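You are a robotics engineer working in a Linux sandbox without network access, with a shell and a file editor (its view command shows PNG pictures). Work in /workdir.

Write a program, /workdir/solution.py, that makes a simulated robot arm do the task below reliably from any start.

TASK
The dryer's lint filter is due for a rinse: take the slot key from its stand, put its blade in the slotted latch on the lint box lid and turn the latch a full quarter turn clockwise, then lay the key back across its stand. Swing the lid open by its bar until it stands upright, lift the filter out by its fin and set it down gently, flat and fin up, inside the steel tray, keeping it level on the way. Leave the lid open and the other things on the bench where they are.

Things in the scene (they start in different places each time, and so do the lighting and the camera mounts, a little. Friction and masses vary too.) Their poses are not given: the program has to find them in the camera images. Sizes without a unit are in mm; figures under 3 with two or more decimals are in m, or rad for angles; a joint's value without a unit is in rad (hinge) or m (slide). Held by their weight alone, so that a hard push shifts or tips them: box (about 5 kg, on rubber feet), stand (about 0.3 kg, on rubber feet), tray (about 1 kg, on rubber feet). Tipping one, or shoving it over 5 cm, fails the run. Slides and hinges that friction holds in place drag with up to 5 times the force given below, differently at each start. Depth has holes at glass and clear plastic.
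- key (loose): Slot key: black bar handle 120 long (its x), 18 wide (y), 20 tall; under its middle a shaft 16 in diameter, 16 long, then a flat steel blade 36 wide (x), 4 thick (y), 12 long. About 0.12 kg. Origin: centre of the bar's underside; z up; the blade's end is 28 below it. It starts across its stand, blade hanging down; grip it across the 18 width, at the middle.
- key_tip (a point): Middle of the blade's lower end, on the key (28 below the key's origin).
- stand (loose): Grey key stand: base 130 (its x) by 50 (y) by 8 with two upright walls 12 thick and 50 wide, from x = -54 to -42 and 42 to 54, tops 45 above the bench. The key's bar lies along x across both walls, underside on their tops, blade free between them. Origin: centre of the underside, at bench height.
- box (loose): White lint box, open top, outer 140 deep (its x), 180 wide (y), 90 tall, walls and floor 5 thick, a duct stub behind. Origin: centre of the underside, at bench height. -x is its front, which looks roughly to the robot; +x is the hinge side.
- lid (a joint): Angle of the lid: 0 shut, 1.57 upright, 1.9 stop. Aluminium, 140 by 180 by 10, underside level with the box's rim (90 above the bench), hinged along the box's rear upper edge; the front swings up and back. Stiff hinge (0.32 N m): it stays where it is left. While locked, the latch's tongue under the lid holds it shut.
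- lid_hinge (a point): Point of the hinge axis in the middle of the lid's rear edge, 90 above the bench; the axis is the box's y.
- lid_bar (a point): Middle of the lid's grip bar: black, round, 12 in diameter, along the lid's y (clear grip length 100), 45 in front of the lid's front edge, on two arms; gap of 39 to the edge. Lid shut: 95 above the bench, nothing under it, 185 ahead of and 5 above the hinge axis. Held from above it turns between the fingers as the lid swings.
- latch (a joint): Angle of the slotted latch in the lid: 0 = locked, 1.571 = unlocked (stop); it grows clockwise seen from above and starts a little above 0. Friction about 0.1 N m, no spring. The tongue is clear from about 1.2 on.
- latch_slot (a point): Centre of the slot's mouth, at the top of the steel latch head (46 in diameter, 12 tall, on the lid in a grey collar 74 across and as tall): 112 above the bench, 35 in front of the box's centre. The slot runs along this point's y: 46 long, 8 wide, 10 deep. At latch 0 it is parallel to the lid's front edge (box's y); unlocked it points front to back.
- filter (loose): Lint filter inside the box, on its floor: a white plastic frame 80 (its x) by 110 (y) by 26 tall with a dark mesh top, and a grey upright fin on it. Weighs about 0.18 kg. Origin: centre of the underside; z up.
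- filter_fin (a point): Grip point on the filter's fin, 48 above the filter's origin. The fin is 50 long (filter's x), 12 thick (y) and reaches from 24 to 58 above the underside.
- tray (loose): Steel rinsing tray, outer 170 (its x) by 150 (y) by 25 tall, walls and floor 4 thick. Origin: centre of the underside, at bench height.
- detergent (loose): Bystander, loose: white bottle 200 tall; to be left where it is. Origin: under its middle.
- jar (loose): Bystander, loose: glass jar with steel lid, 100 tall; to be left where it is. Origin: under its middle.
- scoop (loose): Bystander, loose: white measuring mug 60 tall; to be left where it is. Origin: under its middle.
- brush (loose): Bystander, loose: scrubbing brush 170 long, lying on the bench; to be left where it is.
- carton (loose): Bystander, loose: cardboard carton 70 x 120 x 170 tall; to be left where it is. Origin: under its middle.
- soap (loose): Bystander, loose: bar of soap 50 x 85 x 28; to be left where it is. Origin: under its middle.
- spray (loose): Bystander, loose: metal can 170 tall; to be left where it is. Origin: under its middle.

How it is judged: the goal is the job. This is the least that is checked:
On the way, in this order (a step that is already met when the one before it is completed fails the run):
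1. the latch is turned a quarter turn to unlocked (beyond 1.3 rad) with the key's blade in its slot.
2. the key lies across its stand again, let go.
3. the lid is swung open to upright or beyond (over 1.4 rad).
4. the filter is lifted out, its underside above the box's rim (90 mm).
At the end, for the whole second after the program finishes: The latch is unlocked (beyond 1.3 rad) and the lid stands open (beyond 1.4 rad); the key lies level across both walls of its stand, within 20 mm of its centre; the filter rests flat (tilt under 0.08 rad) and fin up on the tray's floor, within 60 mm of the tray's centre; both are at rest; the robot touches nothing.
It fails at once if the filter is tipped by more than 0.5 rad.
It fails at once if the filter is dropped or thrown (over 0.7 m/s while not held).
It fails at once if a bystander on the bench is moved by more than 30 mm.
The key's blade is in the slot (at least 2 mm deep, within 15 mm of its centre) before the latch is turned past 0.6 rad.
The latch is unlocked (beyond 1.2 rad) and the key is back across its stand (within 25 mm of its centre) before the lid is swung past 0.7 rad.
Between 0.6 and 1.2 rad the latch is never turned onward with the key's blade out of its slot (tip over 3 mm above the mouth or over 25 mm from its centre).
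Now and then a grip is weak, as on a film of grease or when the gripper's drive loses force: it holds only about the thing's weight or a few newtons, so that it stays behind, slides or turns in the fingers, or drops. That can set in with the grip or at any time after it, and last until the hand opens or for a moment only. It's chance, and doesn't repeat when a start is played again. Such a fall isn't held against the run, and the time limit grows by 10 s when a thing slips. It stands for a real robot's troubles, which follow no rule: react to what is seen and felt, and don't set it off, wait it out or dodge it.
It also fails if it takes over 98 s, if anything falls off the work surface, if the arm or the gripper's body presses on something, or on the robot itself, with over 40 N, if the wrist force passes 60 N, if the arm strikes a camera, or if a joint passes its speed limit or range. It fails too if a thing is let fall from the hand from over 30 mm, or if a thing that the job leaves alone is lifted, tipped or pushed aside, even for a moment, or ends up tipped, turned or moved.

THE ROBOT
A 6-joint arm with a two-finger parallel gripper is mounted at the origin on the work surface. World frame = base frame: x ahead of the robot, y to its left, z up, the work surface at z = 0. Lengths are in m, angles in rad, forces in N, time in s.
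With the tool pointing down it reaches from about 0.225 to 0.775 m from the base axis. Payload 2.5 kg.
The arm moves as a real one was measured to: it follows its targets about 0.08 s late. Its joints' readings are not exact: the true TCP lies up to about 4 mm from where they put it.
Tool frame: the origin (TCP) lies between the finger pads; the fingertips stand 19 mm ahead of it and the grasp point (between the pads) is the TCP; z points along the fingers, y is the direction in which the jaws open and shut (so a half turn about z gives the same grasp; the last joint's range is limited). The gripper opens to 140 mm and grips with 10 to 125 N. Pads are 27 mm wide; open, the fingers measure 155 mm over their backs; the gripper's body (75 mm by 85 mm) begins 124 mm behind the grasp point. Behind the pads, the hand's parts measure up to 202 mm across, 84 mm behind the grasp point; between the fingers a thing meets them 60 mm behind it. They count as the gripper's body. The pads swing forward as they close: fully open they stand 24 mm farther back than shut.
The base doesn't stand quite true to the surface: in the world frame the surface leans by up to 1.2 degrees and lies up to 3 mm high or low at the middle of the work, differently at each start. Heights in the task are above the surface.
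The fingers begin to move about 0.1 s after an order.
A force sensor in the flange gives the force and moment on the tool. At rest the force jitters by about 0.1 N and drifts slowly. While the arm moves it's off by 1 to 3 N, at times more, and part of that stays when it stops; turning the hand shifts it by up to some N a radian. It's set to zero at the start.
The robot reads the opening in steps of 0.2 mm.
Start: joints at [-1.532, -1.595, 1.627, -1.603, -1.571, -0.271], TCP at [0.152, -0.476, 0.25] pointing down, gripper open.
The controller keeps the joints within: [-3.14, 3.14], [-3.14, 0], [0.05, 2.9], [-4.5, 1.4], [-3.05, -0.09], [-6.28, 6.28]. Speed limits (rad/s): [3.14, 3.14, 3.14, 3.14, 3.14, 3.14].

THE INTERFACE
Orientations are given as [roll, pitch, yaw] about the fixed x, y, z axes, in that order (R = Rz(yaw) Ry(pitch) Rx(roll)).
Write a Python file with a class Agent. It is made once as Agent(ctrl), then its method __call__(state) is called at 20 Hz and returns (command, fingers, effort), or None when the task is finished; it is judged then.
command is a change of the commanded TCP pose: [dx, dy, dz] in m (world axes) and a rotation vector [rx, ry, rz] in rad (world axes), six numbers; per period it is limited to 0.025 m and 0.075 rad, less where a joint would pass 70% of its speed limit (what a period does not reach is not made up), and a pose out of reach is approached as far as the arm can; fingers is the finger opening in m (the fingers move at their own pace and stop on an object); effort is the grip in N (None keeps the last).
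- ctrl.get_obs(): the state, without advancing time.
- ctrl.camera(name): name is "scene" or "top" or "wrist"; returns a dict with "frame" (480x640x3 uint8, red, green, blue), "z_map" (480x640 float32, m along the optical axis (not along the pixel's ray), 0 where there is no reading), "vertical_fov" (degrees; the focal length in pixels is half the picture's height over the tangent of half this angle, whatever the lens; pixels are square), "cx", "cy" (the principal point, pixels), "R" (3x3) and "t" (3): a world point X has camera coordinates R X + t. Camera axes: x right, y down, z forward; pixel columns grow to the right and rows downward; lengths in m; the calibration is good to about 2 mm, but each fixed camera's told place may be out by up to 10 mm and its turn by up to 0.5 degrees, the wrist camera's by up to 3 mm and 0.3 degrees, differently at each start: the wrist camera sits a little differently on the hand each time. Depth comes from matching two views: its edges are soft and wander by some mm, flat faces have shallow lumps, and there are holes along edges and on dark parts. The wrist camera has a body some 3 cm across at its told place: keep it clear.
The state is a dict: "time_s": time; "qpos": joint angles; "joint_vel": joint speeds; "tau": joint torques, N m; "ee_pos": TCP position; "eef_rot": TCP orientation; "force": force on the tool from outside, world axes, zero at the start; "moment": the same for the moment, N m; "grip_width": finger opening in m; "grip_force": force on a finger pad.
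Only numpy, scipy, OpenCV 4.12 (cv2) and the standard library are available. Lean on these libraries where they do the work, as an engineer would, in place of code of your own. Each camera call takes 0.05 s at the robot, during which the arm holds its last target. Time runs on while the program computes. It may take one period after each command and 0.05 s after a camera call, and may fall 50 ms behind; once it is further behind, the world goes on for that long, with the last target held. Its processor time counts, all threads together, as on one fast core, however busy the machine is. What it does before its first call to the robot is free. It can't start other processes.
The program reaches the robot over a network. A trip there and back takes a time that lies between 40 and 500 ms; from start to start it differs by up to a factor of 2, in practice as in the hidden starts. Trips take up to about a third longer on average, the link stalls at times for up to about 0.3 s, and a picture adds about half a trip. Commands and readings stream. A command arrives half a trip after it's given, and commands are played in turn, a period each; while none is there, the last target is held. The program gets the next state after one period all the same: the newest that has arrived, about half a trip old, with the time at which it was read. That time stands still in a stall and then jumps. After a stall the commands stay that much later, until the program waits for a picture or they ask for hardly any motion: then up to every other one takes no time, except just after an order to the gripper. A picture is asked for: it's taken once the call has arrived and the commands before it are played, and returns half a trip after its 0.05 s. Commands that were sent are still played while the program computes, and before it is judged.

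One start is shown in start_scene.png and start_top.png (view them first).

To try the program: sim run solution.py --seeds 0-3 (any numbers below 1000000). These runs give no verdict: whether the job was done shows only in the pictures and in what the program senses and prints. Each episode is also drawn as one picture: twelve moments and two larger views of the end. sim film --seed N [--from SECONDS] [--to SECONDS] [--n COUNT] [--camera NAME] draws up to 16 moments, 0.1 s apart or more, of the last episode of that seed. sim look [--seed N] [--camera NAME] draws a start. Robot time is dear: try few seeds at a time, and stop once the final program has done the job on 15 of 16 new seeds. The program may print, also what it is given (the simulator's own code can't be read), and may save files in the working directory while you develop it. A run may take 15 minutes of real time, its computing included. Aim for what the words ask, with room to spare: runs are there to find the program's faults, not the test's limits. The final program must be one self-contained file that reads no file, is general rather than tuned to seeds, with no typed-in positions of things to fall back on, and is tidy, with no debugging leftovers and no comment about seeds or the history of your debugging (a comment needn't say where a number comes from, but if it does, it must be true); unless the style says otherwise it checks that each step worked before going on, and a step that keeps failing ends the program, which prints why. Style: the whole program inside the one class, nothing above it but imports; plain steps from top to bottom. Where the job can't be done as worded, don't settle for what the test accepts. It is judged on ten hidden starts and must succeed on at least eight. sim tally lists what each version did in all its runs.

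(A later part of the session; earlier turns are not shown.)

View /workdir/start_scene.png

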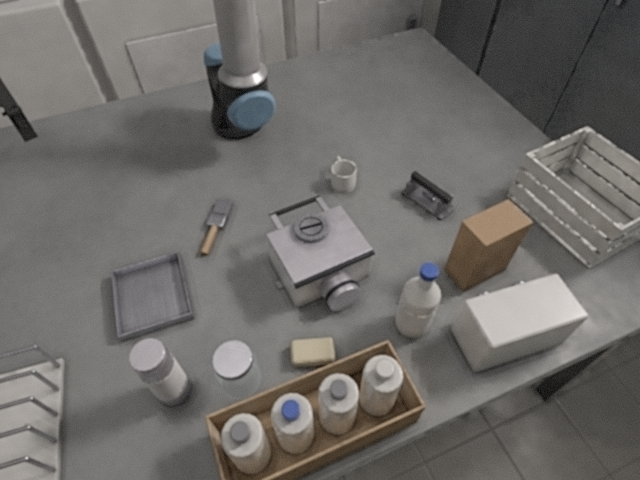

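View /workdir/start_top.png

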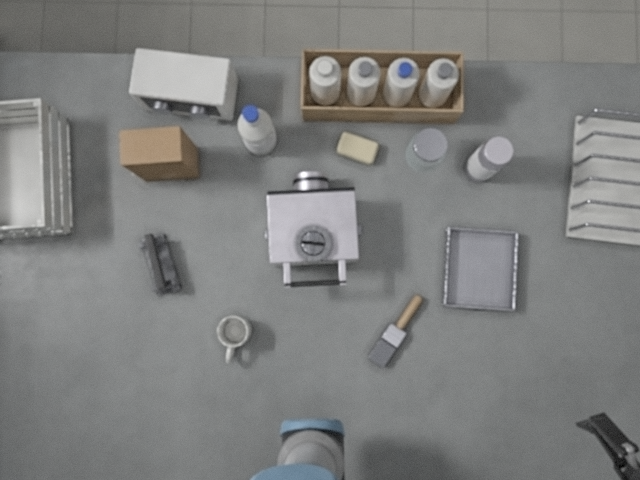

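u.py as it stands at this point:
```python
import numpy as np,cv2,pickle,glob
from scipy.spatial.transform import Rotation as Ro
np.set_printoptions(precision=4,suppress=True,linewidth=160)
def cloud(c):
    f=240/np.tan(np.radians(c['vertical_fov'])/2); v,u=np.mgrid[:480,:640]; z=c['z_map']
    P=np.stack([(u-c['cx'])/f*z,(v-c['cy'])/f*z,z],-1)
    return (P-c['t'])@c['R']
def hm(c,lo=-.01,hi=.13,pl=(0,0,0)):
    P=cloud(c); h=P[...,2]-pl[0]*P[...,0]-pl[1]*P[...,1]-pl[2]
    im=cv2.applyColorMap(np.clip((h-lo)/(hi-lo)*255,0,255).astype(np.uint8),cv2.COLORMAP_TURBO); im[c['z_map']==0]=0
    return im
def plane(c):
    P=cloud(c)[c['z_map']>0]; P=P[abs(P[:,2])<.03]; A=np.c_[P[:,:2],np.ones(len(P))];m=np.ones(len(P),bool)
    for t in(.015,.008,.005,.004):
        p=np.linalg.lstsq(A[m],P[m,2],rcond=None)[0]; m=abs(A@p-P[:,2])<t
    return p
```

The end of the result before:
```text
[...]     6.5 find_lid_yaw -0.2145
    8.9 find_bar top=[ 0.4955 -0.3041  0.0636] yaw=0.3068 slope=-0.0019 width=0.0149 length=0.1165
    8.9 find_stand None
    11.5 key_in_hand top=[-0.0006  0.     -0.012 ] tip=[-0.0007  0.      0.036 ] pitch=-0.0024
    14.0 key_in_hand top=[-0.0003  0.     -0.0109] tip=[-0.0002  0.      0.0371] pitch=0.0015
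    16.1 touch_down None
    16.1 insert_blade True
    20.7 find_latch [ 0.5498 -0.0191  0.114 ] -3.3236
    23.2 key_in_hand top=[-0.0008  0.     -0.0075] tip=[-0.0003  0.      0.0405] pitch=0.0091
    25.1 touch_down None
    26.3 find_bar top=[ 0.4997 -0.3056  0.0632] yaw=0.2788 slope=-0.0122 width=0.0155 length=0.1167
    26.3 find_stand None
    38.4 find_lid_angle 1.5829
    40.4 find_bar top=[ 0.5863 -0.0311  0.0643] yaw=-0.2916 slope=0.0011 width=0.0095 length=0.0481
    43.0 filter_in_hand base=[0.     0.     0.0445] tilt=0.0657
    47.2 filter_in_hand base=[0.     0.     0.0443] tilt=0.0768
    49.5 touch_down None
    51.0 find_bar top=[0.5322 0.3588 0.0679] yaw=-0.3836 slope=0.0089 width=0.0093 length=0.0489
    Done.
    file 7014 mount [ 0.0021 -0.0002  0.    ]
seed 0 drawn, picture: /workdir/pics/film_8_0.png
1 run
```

```bash
cd /workdir; cat > pl.py <<'E'
from u import *
import sys
S,L,V=pickle.load(open(f'data/r_{sys.argv[1]}.pkl','rb'))
t0,t1=(float(sys.argv[2]),float(sys.argv[3])) if len(sys.argv)>2 else (0,L[-1][0]['time_s'])
L=[l for l in L if t0<=l[0]['time_s']<=t1]
t=np.array([l[0]['time_s'] for l in L]);g=lambda k:np.array([l[0][k] for l in L]).reshape(len(L),-1)
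rows=[]
for name,Y in(('force',g('force')),('moment',g('moment')),('grip F, width mm(<50)',np.c_[g('grip_force'),np.minimum(g('grip_width')*1e3,50)]),('z',g('ee_pos')[:,2:])):
    im=np.full((280,1800,3),255,'u1');lo,hi=Y.min(),Y.max();X=lambda t:60+(t-t0)/(t1-t0)*1730;Z=lambda y:265-(y-lo)/(hi-lo+1e-9)*250
    for y in np.linspace(lo,hi,7): cv2.line(im,(60,int(Z(y))),(1800,int(Z(y))),(220,)*3);cv2.putText(im,'%.3g'%y,(0,int(Z(y))),0,.45,(0,0,0))
    for x in np.arange(np.ceil(t0),t1,2 if t1-t0>30 else 1): cv2.line(im,(int(X(x)),0),(int(X(x)),270),(220,)*3);cv2.putText(im,'%d'%x,(int(X(x)),278),0,.45,(0,0,0))
    for y,c in zip(Y.T,((0,0,255),(0,150,0),(255,0,0))): cv2.polylines(im,[np.c_[X(t),Z(y)].astype('i4')],False,c,1,16)
    cv2.putText(im,name,(70,15),0,.5,(0,0,0));rows.append(im)
cv2.imwrite('p.png',np.vstack(rows))
T=[]
for c in S:
    if t0<=c['st']['time_s']<=t1:
        im=np.hstack([c['frame'][...,::-1],hm(c,pl=V['plane'],hi=.2)]);cv2.putText(im,'%.1f '%c['st']['time_s']+c['tag'],(5,25),0,.8,(0,255,255),2);T.append(cv2.resize(im,None,fx=.5,fy=.5,interpolation=3))
if T:
    while len(T)%3:T.append(T[0]*0)
    cv2.imwrite('m.png',np.vstack([np.hstack(T[i:i+3]) for i in range(0,len(T),3)]))
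E
python3 pl.py 7014
```

View /workdir/p.png

View /workdir/m.png

View /workdir/pics/film_8_0.png

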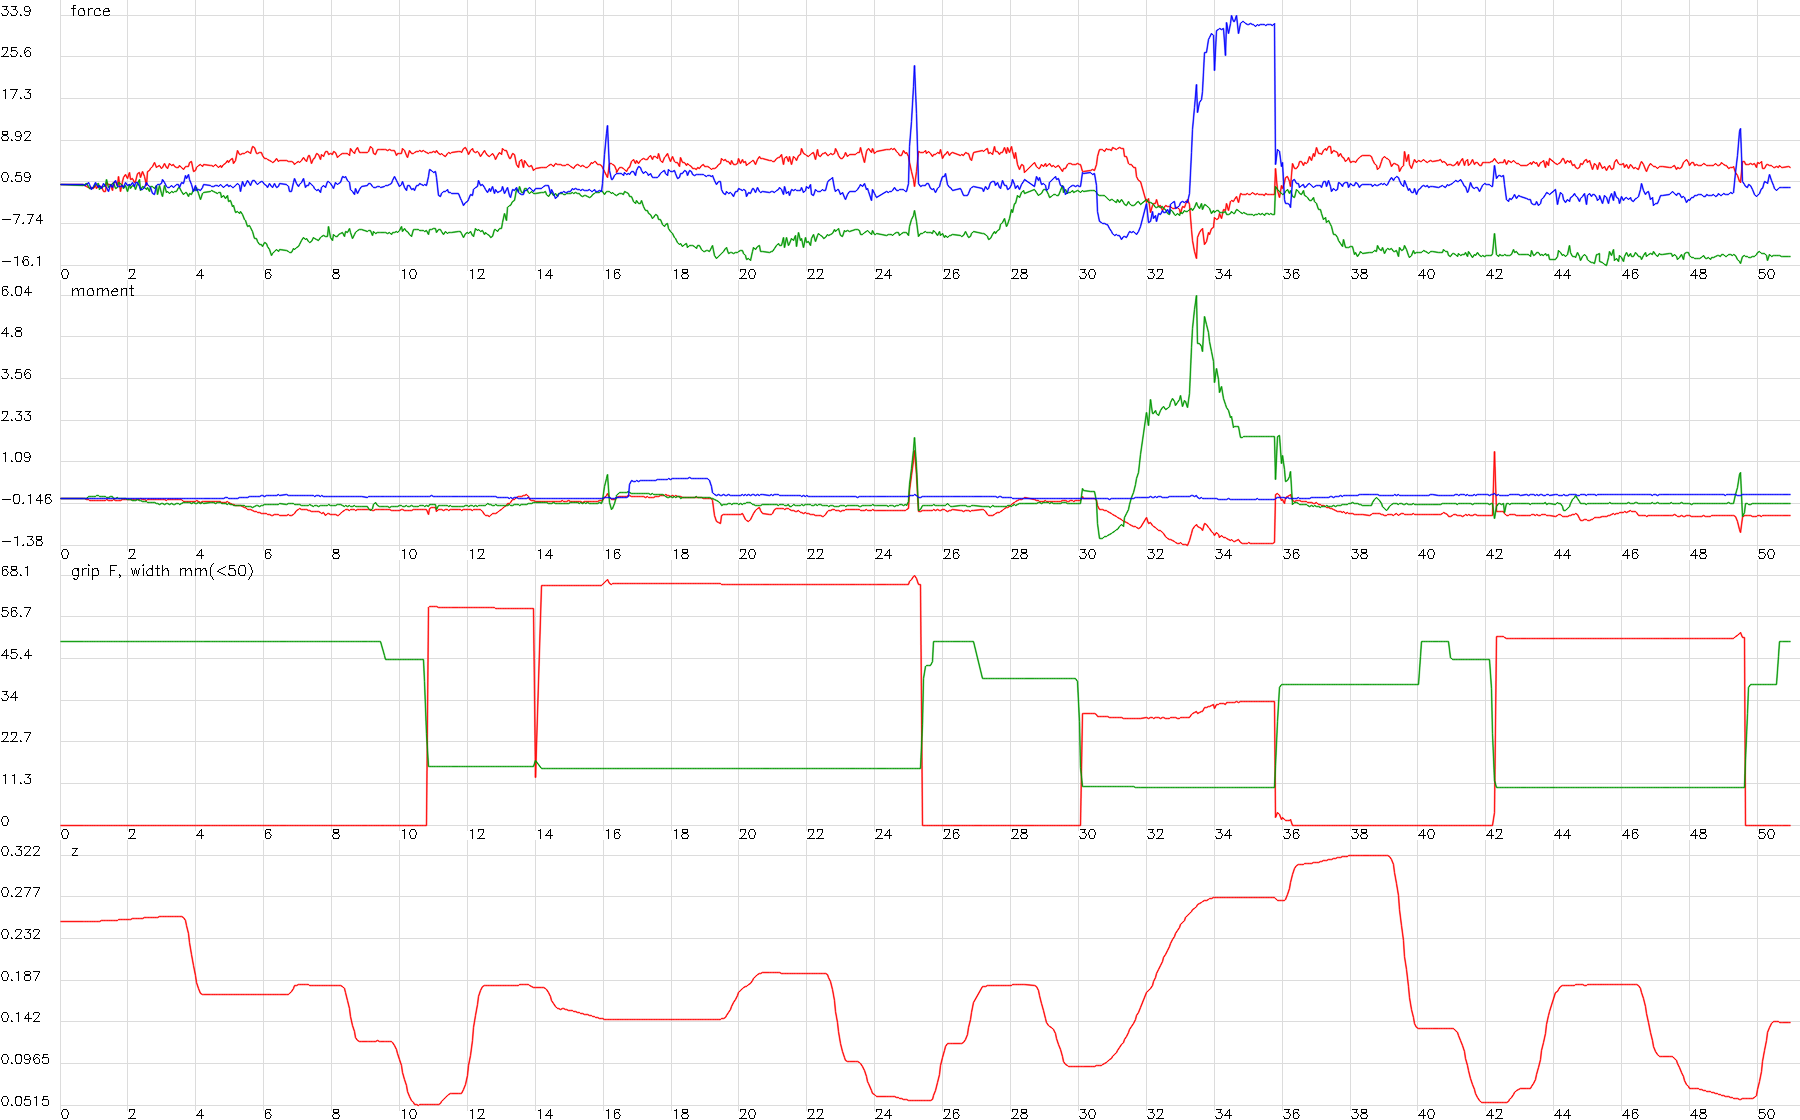

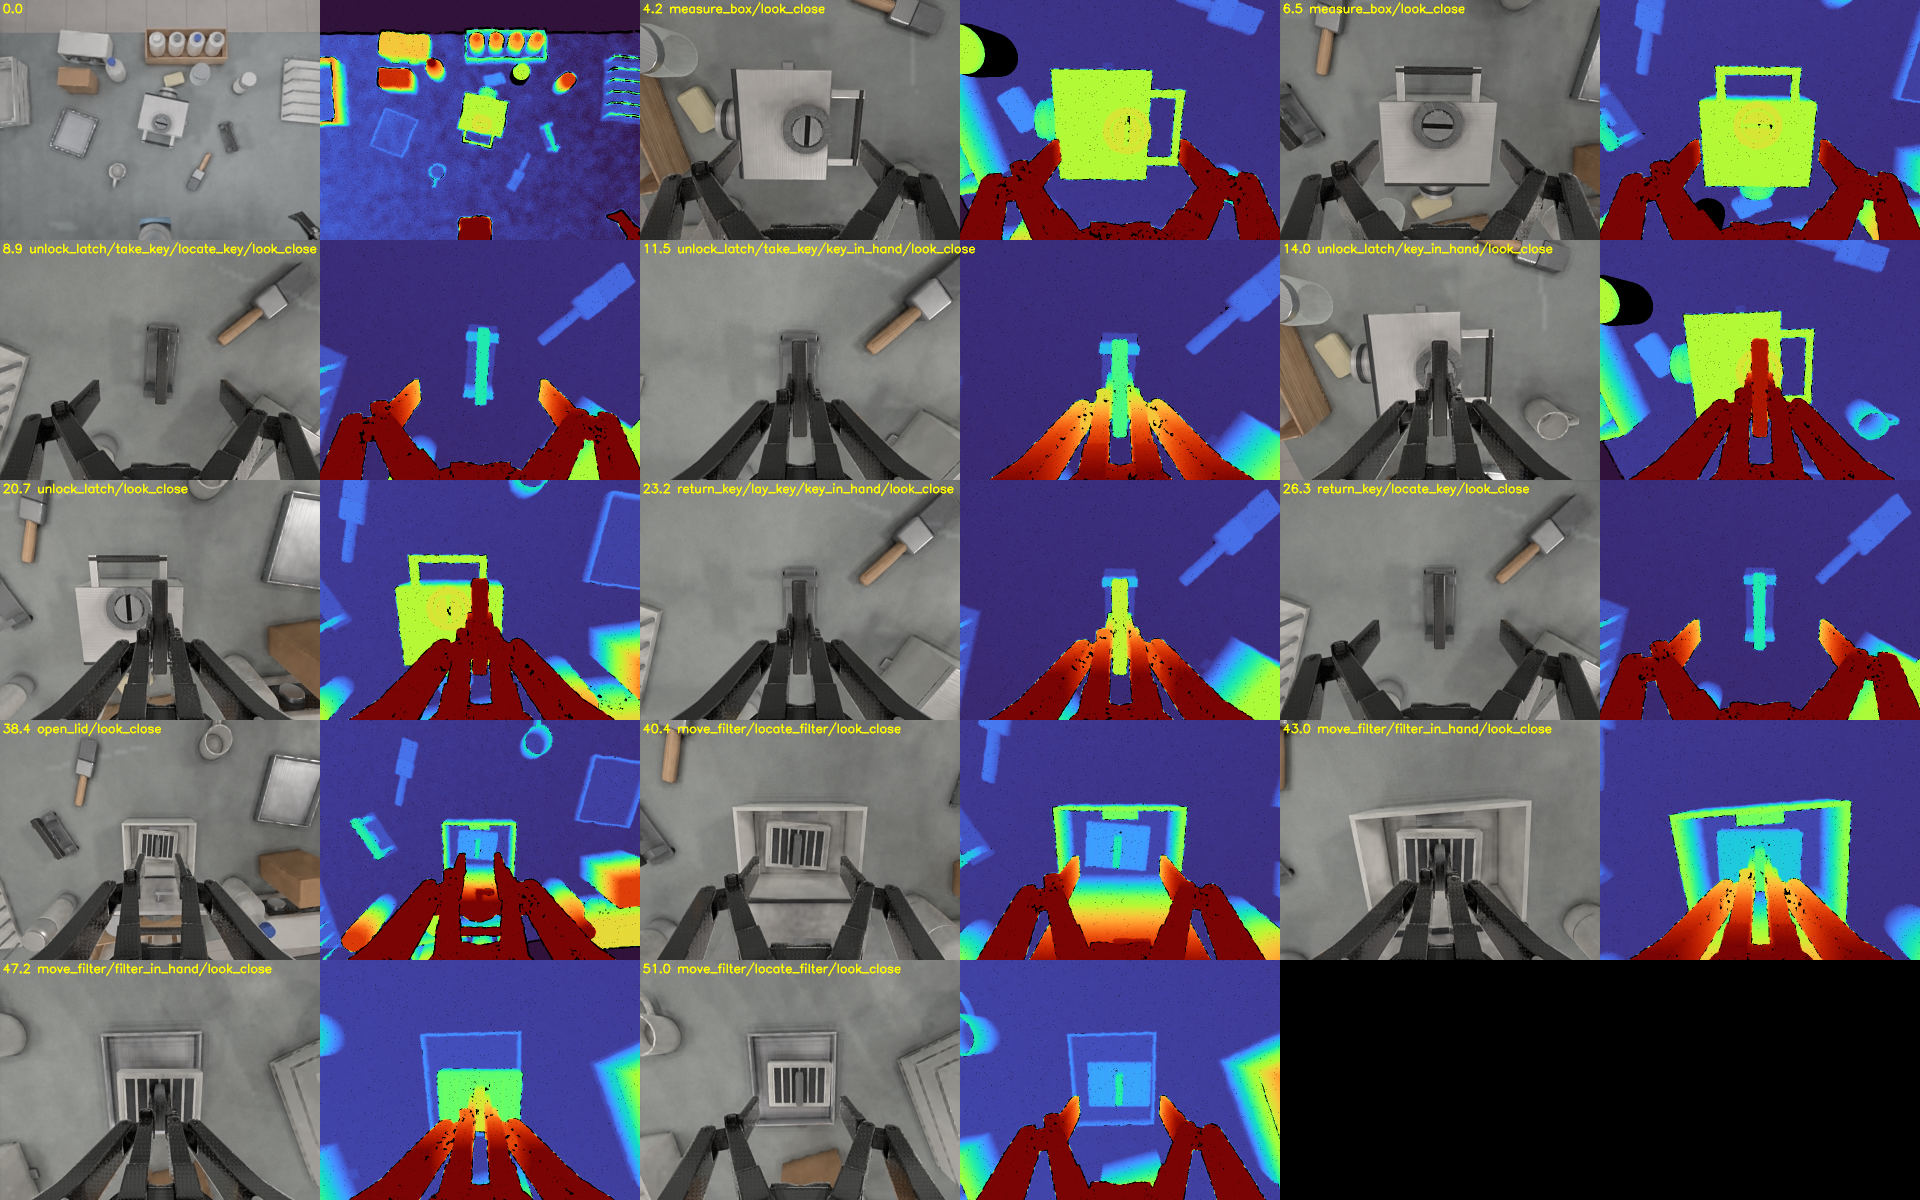

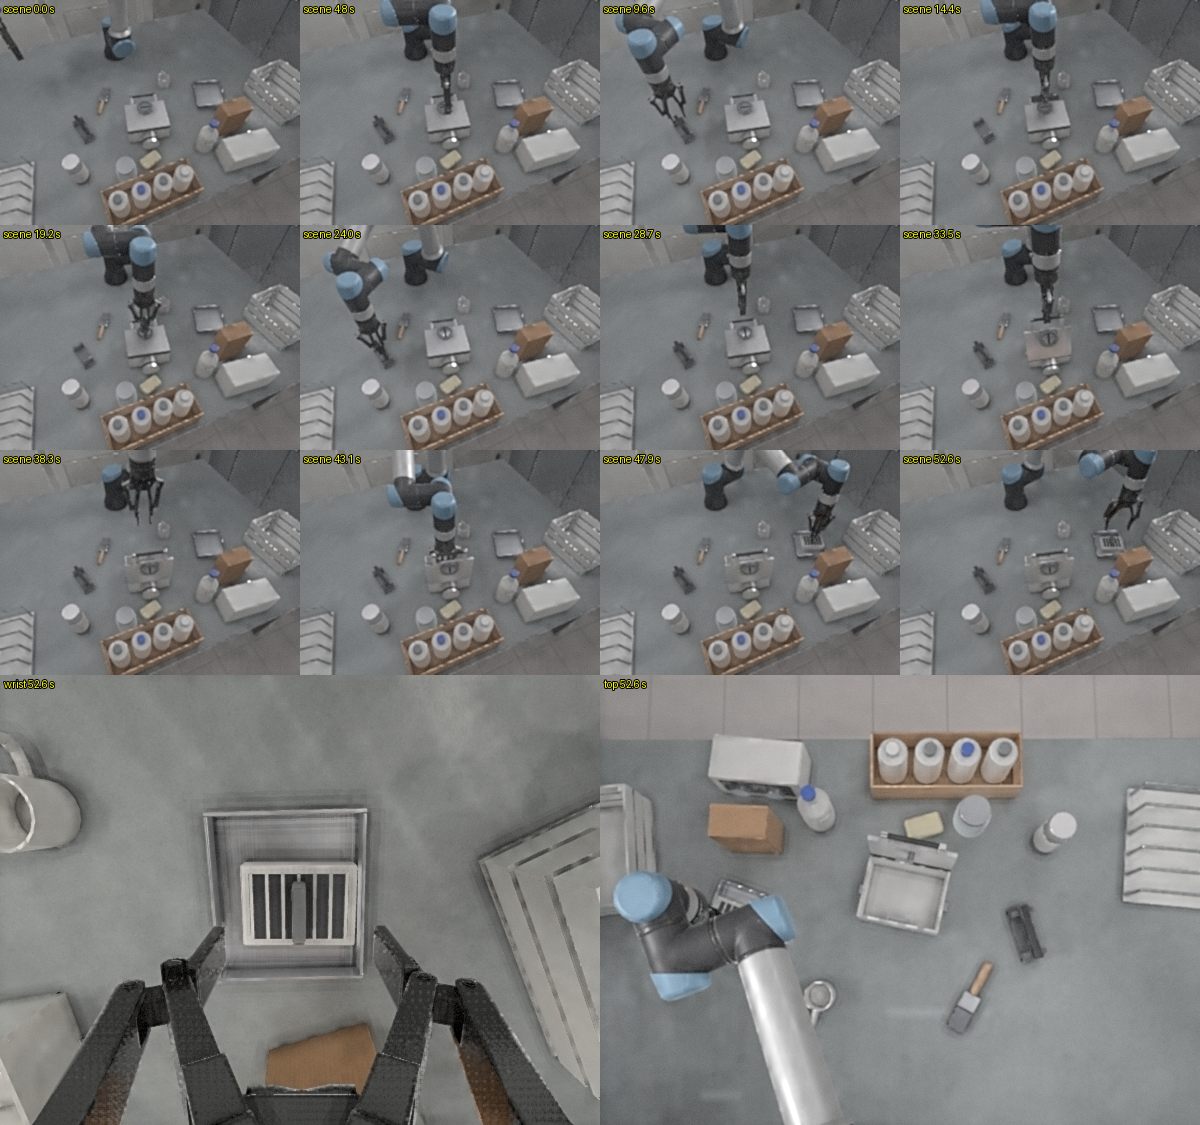

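```bash
cd /workdir; sim film --seed 0 --from 32.6 --to 36.6 --n 12 --camera wrist; python3 -c "
from u import *
S,L,V=pickle.load(open('data/r_7014.pkl','rb'))
F=(V['lean']*Ro.from_rotvec([0,0,V['box_yaw']])).inv()
for s,p,f,t in L[::2]:
    if 29.8<s['time_s']<36.6:
        q=F.apply(s['ee_pos']-V['hinge']);print(s['time_s'],q*1e3,'%.2f'%np.arctan2(q[2],-q[0]),F.apply(s['force']).round(1),F.apply(s['moment']).round(2),s['grip_width'],round(s['grip_force'],1),s['qpos'].round(2))
im=np.full((1000,1500,3),255,'u1')
for i,col in ((8,(255,0,0)),(9,(0,0,255)),(10,(0,150,0)),(1,(0,0,0))):
    c=S[i];P=F.apply(cloud(c)[c['z_map']>0]-V['hinge'])*1e3;P=P[(abs(P[:,1])<25)&(abs(P[:,0]+50)<240)&(P[:,2]<225)&(P[:,2]>-99)]
    im[(700-P[:,2]*3).astype(int),(900+P[:,0]*3).astype(int)]=col
cv2.circle(im,(900,700),5,(255,0,255));cv2.imwrite('m.png',im)
"
```

View /workdir/m.png

```text
picture: /workdir/pics/part_0_0.png
29.8167 [-185.0301    0.0085    1.9498] 0.01 [ 4.1 -0.2 -0.2] [-0.03 -0.16  0.01] 0.04002 0.0 [-0.29 -1.57  2.02 -2.01 -1.57  1.49]
29.9083 [-185.0007    0.0063    1.9884] 0.01 [ 4.3 -0.4 -0.4] [-0.03 -0.15  0.  ] 0.04002 0.0 [-0.29 -1.57  2.02 -2.01 -1.57  1.49]
30.0167 [-184.9952    0.0058    2.0005] 0.01 [ 4.2 -0.5 -0.4] [-0.03 -0.16  0.01] 0.02806 0.0 [-0.29 -1.57  2.02 -2.01 -1.57  1.49]
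30.1167 [-184.9875   -0.0009    2.0755] 0.01 [ 2.9 -0.6  2.5] [-0.02  0.31  0.  ] 0.01035 30.3 [-0.29 -1.57  2.02 -2.01 -1.57  1.49]
30.15 [-184.9898   -0.0007    2.0851] 0.01 [ 2.9 -0.8  2.1] [-0.04  0.23  0.  ] 0.01035 30.2 [-0.29 -1.57  2.02 -2.01 -1.57  1.49]
30.15 [-184.9898   -0.0007    2.0851] 0.01 [ 2.9 -0.8  2.1] [-0.04  0.23  0.  ] 0.01035 30.2 [-0.29 -1.57  2.02 -2.01 -1.57  1.49]
30.4167 [-184.9949   -0.0003    2.0851] 0.01 [ 3.2 -0.5  1.9] [-0.05  0.21  0.01] 0.01035 30.2 [-0.29 -1.57  2.02 -2.01 -1.57  1.49]
30.5167 [-185.0087    0.0009    2.127 ] 0.01 [ 4.2 -0.7 -0.2] [-0.02 -0.11  0.01] 0.01035 30.0 [-0.29 -1.57  2.02 -2.01 -1.57  1.49]
30.6167 [-185.0796    0.0144    2.4971] 0.01 [ 7.4 -0.6 -7.4] [-0.06 -1.23 -0.  ] 0.01035 29.5 [-0.29 -1.57  2.02 -2.01 -1.57  1.49]
30.7083 [-185.0534   -0.0018    3.6704] 0.02 [ 7.2 -0.6 -7.7] [-0.08 -1.23  0.  ] 0.01035 29.5 [-0.29 -1.57  2.01 -2.01 -1.57  1.49]
30.8167 [-184.9791   -0.0204    5.9906] 0.03 [ 7.6 -1.1 -7.9] [-0.12 -1.19 -0.  ] 0.01035 29.4 [-0.29 -1.58  2.01 -2.   -1.57  1.49]
30.9167 [-184.8439   -0.0263    8.9383] 0.05 [ 7.6 -1.6 -8.7] [-0.19 -1.14 -0.02] 0.01035 29.4 [-0.29 -1.58  2.   -1.99 -1.57  1.49]
31.0167 [-184.5934   -0.0438   12.6409] 0.07 [ 7.9 -1.5 -9.8] [-0.25 -1.1  -0.  ] 0.01035 29.3 [-0.29 -1.58  2.   -1.98 -1.57  1.49]
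31.1167 [-184.1636   -0.0765   17.0824] 0.09 [  7.7  -2.  -10. ] [-0.32 -1.02  0.  ] 0.01035 29.3 [-0.29 -1.58  1.99 -1.97 -1.57  1.49]
31.2167 [-183.5437   -0.1011   22.2366] 0.12 [  8.1  -1.9 -10.2] [-0.4  -0.94 -0.  ] 0.01035 29.2 [-0.29 -1.59  1.98 -1.96 -1.57  1.49]
31.3167 [-182.6684   -0.1322   28.0341] 0.15 [  7.9  -2.  -10.3] [-0.49 -0.95  0.01] 0.01035 29.1 [-0.29 -1.59  1.96 -1.94 -1.57  1.49]
31.4167 [-181.4744   -0.169    34.4648] 0.19 [  6.5  -2.9 -10.5] [-0.61 -0.59  0.  ] 0.01035 29.1 [-0.29 -1.59  1.95 -1.92 -1.57  1.49]
31.5167 [-179.9173   -0.2039   41.44  ] 0.23 [ 4.8 -2.8 -9.3] [-0.72 -0.33  0.01] 0.01035 29.1 [-0.29 -1.6   1.93 -1.9  -1.57  1.49]
31.6083 [-178.1237   -0.2443   48.2641] 0.26 [ 4.2 -3.4 -9.4] [-0.86 -0.01  0.  ] 0.01035 29.1 [-0.29 -1.6   1.92 -1.88 -1.57  1.49]
31.7167 [-175.5233   -0.2848   56.774 ] 0.31 [ 2.3 -3.1 -9.9] [-0.98  0.39  0.02] 0.01012 29.1 [-0.29 -1.6   1.89 -1.86 -1.57  1.49]
31.8167 [-172.5737   -0.3285   64.9995] 0.36 [ 1.5 -3.7 -8.4] [-1.11  1.09  0.03] 0.01012 29.1 [-0.29 -1.59  1.87 -1.84 -1.57  1.49]
31.8167 [-172.5737   -0.3285   64.9995] 0.36 [ 1.5 -3.7 -8.4] [-1.11  1.09  0.03] 0.01012 29.1 [-0.29 -1.59  1.87 -1.84 -1.57  1.49]
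32.0167 [-165.082    -0.3609   81.7846] 0.46 [-2.8 -3.6 -3.8] [-1.09  2.38  0.03] 0.01012 29.2 [-0.29 -1.59  1.82 -1.79 -1.57  1.49]
32.1167 [-163.0951   -0.3499   85.7973] 0.48 [-4.7 -4.7 -7.3] [-1.31  2.72  0.03] 0.01012 29.2 [-0.29 -1.58  1.8  -1.78 -1.57  1.49]
32.2167 [-158.2341   -0.3856   93.8595] 0.54 [-2.8 -4.6 -6.8] [-1.33  2.29  0.03] 0.01012 29.1 [-0.29 -1.58  1.77 -1.76 -1.57  1.5 ]
32.3083 [-152.8777   -0.4262  101.9328] 0.59 [-1.9 -5.1 -7.4] [-1.4   2.27  0.03] 0.01012 29.2 [-0.29 -1.57  1.74 -1.74 -1.57  1.5 ]
32.4167 [-145.9123   -0.4687  111.2553] 0.65 [-3.1 -5.3 -5.9] [-1.49  2.34  0.05] 0.01012 29.1 [-0.29 -1.55  1.71 -1.72 -1.57  1.5 ]
32.5167 [-138.8532   -0.5101  119.5983] 0.71 [-3.6 -5.7 -5.5] [-1.6   2.44  0.03] 0.01012 29.2 [-0.29 -1.54  1.67 -1.69 -1.57  1.5 ]
32.6167 [-131.2573   -0.5624  127.5942] 0.77 [-3.  -6.6 -5. ] [-1.72  2.35  0.03] 0.01012 29.1 [-0.29 -1.52  1.63 -1.67 -1.57  1.5 ]
32.7167 [-123.1399   -0.6122  135.1747] 0.83 [-3.3 -5.8 -4. ] [-1.8   2.52  0.04] 0.01012 29.2 [-0.28 -1.51  1.6  -1.65 -1.57  1.5 ]
32.8167 [-114.5849   -0.6494  142.2717] 0.89 [-3.3 -6.8 -3.3] [-1.85  2.54  0.05] 0.01012 29.2 [-0.28 -1.49  1.56 -1.63 -1.57  1.5 ]
32.9167 [-105.6705   -0.6791  148.8059] 0.95 [-3.3 -6.7 -4.5] [-1.91  2.5   0.04] 0.01012 29.1 [-0.28 -1.47  1.52 -1.62 -1.57  1.5 ]
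33.0167 [-96.455   -0.7027 154.7455] 1.01 [-4.5 -6.7 -3.6] [-1.92  2.71  0.05] 0.01012 29.2 [-0.28 -1.45  1.48 -1.6  -1.57  1.5 ]
33.1083 [-87.8592  -0.7158 159.6155] 1.07 [-3.3 -6.1 -3.5] [-1.96  2.53  0.05] 0.01012 29.1 [-0.28 -1.43  1.44 -1.58 -1.57  1.5 ]
33.2167 [-77.5837  -0.7293 164.6779] 1.13 [-1.8 -5.9 -3.5] [-1.93  2.36  0.04] 0.01012 29.2 [-0.28 -1.4   1.4  -1.57 -1.57  1.51]
33.3167 [-68.2251  -0.7428 168.912 ] 1.19 [-7.8 -6.6  6.4] [-1.96  4.16  0.06] 0.01012 30.0 [-0.28 -1.38  1.36 -1.55 -1.57  1.51]
33.4167 [-58.8865  -0.7548 173.089 ] 1.24 [-12.   -7.3  15.3] [-2.01  5.3   0.05] 0.01012 30.7 [-0.28 -1.36  1.33 -1.54 -1.57  1.51]
33.5167 [-49.6631  -0.7749 176.6942] 1.30 [-9.6 -6.4 14.4] [-1.79  4.32  0.02] 0.01012 30.4 [-0.28 -1.33  1.29 -1.52 -1.57  1.51]
33.6167 [-40.6461  -0.7588 179.2843] 1.35 [-8.1 -5.5 17.1] [-1.82  4.23  0.  ] 0.01012 30.9 [-0.27 -1.31  1.26 -1.51 -1.57  1.51]
33.7083 [-32.693   -0.7707 181.1424] 1.39 [-10.9  -6.4  26.5] [-1.88  5.12 -0.02] 0.01012 31.9 [-0.27 -1.29  1.23 -1.5  -1.57  1.51]
33.8167 [-23.7801  -0.7873 182.8134] 1.44 [-8.4 -6.5 29. ] [-1.87  4.63 -0.01] 0.01012 32.2 [-0.27 -1.27  1.19 -1.49 -1.57  1.51]
33.9083 [-16.7292  -0.7935 183.7575] 1.48 [-7.5 -7.4 30.2] [-1.89  4.05 -0.01] 0.01012 32.5 [-0.27 -1.25  1.17 -1.49 -1.57  1.51]
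34.0083 [ -9.5782  -0.8082 184.5644] 1.52 [-5.4 -6.7 22.9] [-1.82  3.13 -0.03] 0.01012 31.6 [-0.27 -1.23  1.14 -1.48 -1.57  1.51]
34.1167 [ -2.5633  -0.8184 184.9577] 1.56 [-5.7 -6.4 31. ] [-1.8   3.23 -0.04] 0.01012 32.9 [-0.27 -1.22  1.12 -1.47 -1.57  1.51]
34.2167 [  3.1949  -0.8298 185.1686] 1.59 [-5.6 -6.8 31. ] [-1.79  3.01 -0.03] 0.01012 33.0 [-0.27 -1.2   1.1  -1.47 -1.57  1.51]
34.3167 [  8.216   -0.8293 185.1721] 1.62 [-4.  -6.3 25.8] [-1.72  2.49 -0.04] 0.01012 32.8 [-0.27 -1.19  1.08 -1.46 -1.57  1.51]
34.4167 [ 12.5017  -0.8341 185.1173] 1.64 [-3.8 -6.8 30.2] [-1.75  2.3  -0.03] 0.01012 33.3 [-0.27 -1.18  1.06 -1.46 -1.57  1.51]
34.5167 [ 16.0457  -0.8377 184.968 ] 1.66 [-2.2 -5.8 33.7] [-1.7   2.12 -0.03] 0.01012 33.4 [-0.27 -1.17  1.05 -1.46 -1.57  1.52]
34.6083 [ 18.5826  -0.8463 184.7588] 1.67 [-1.9 -6.2 32.6] [-1.68  1.8  -0.04] 0.01012 33.5 [-0.27 -1.16  1.04 -1.45 -1.57  1.52]
34.7167 [ 20.663   -0.8442 184.6375] 1.68 [-2.6 -5.7 30.1] [-1.66  1.83 -0.04] 0.01012 33.3 [-0.27 -1.16  1.03 -1.45 -1.57  1.52]
34.8167 [ 21.8273  -0.8381 184.489 ] 1.69 [-0.8 -6.  32.6] [-1.68  1.5  -0.03] 0.01012 33.5 [-0.27 -1.15  1.03 -1.45 -1.57  1.52]
34.9167 [ 22.1753  -0.8455 184.4857] 1.69 [-0.7 -6.  32.3] [-1.69  1.51 -0.03] 0.01012 33.5 [-0.27 -1.15  1.03 -1.45 -1.57  1.52]
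35.0167 [ 22.1852  -0.842  184.4778] 1.69 [-0.7 -6.2 32. ] [-1.67  1.51 -0.04] 0.01012 33.5 [-0.27 -1.15  1.03 -1.45 -1.57  1.52]
35.1167 [ 22.1838  -0.842  184.4858] 1.69 [-0.4 -6.  32. ] [-1.69  1.52 -0.03] 0.01012 33.5 [-0.27 -1.15  1.03 -1.45 -1.57  1.52]
35.2167 [ 22.1799  -0.8417 184.4845] 1.69 [-0.9 -6.1 31.7] [-1.69  1.52 -0.04] 0.01012 33.5 [-0.27 -1.15  1.03 -1.45 -1.57  1.52]
35.3167 [ 22.185   -0.85   184.4858] 1.69 [-0.7 -6.1 31.8] [-1.69  1.52 -0.04] 0.01012 33.5 [-0.27 -1.15  1.03 -1.45 -1.57  1.52]
35.4167 [ 22.1838  -0.842  184.4858] 1.69 [-0.9 -6.  32. ] [-1.69  1.5  -0.04] 0.01012 33.5 [-0.27 -1.15  1.03 -1.45 -1.57  1.52]
35.5083 [ 22.184   -0.8381 184.4857] 1.69 [-0.7 -6.  31.9] [-1.69  1.51 -0.04] 0.01012 33.5 [-0.27 -1.15  1.03 -1.45 -1.57  1.52]
35.6167 [ 22.1838  -0.842  184.4858] 1.69 [-0.8 -6.1 32. ] [-1.7   1.51 -0.03] 0.01012 33.5 [-0.27 -1.15  1.03 -1.45 -1.57  1.52]
35.7167 [ 22.1852  -0.8461 184.4858] 1.69 [-0.8 -6.3 31.9] [-1.7   1.51 -0.04] 0.01012 33.5 [-0.27 -1.15  1.03 -1.45 -1.57  1.52]
35.8167 [ 21.9121  -0.5496 183.7977] 1.69 [3.2 0.3 4.1] [ 0.    0.57 -0.  ] 0.0161 1.9 [-0.27 -1.15  1.03 -1.45 -1.57  1.52]
35.9167 [ 21.0145  -0.1178 181.3675] 1.69 [-2.3 -1.9  6.6] [-0.32  1.85  0.03] 0.03749 2.9 [-0.27 -1.15  1.03 -1.45 -1.57  1.52]
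36.0167 [ 21.1505  -0.0861 181.2631] 1.69 [-0.3 -2.   4.5] [-0.3   1.23  0.02] 0.03818 2.0 [-0.27 -1.15  1.03 -1.45 -1.57  1.52]
36.1083 [ 20.9266  -0.0072 183.1206] 1.68 [ 1.6 -1.  -3.7] [-0.07  0.49  0.01] 0.03818 1.1 [-0.27 -1.15  1.02 -1.44 -1.57  1.52]
36.2167 [ 21.0029   0.0277 194.8696] 1.68 [ 1.  -1.6 -4. ] [-0.04  0.66  0.01] 0.03818 1.3 [-0.27 -1.14  0.99 -1.41 -1.57  1.52]
36.3167 [ 21.3783   0.0048 209.6793] 1.67 [ 4.7 -1.5  0.8] [-0.03 -0.2   0.01] 0.03818 0.0 [-0.27 -1.14  0.94 -1.37 -1.57  1.52]
36.4083 [ 21.6882  -0.0257 218.9723] 1.67 [ 3.4 -0.2  0.1] [-0.05 -0.15  0.01] 0.03818 0.0 [-0.27 -1.13  0.91 -1.34 -1.57  1.52]
36.5167 [ 21.0084  -0.0357 220.9242] 1.67 [ 4.8 -0.8 -0.5] [-0.04 -0.18  0.01] 0.03818 0.0 [-0.27 -1.13  0.9  -1.34 -1.57  1.52]
```

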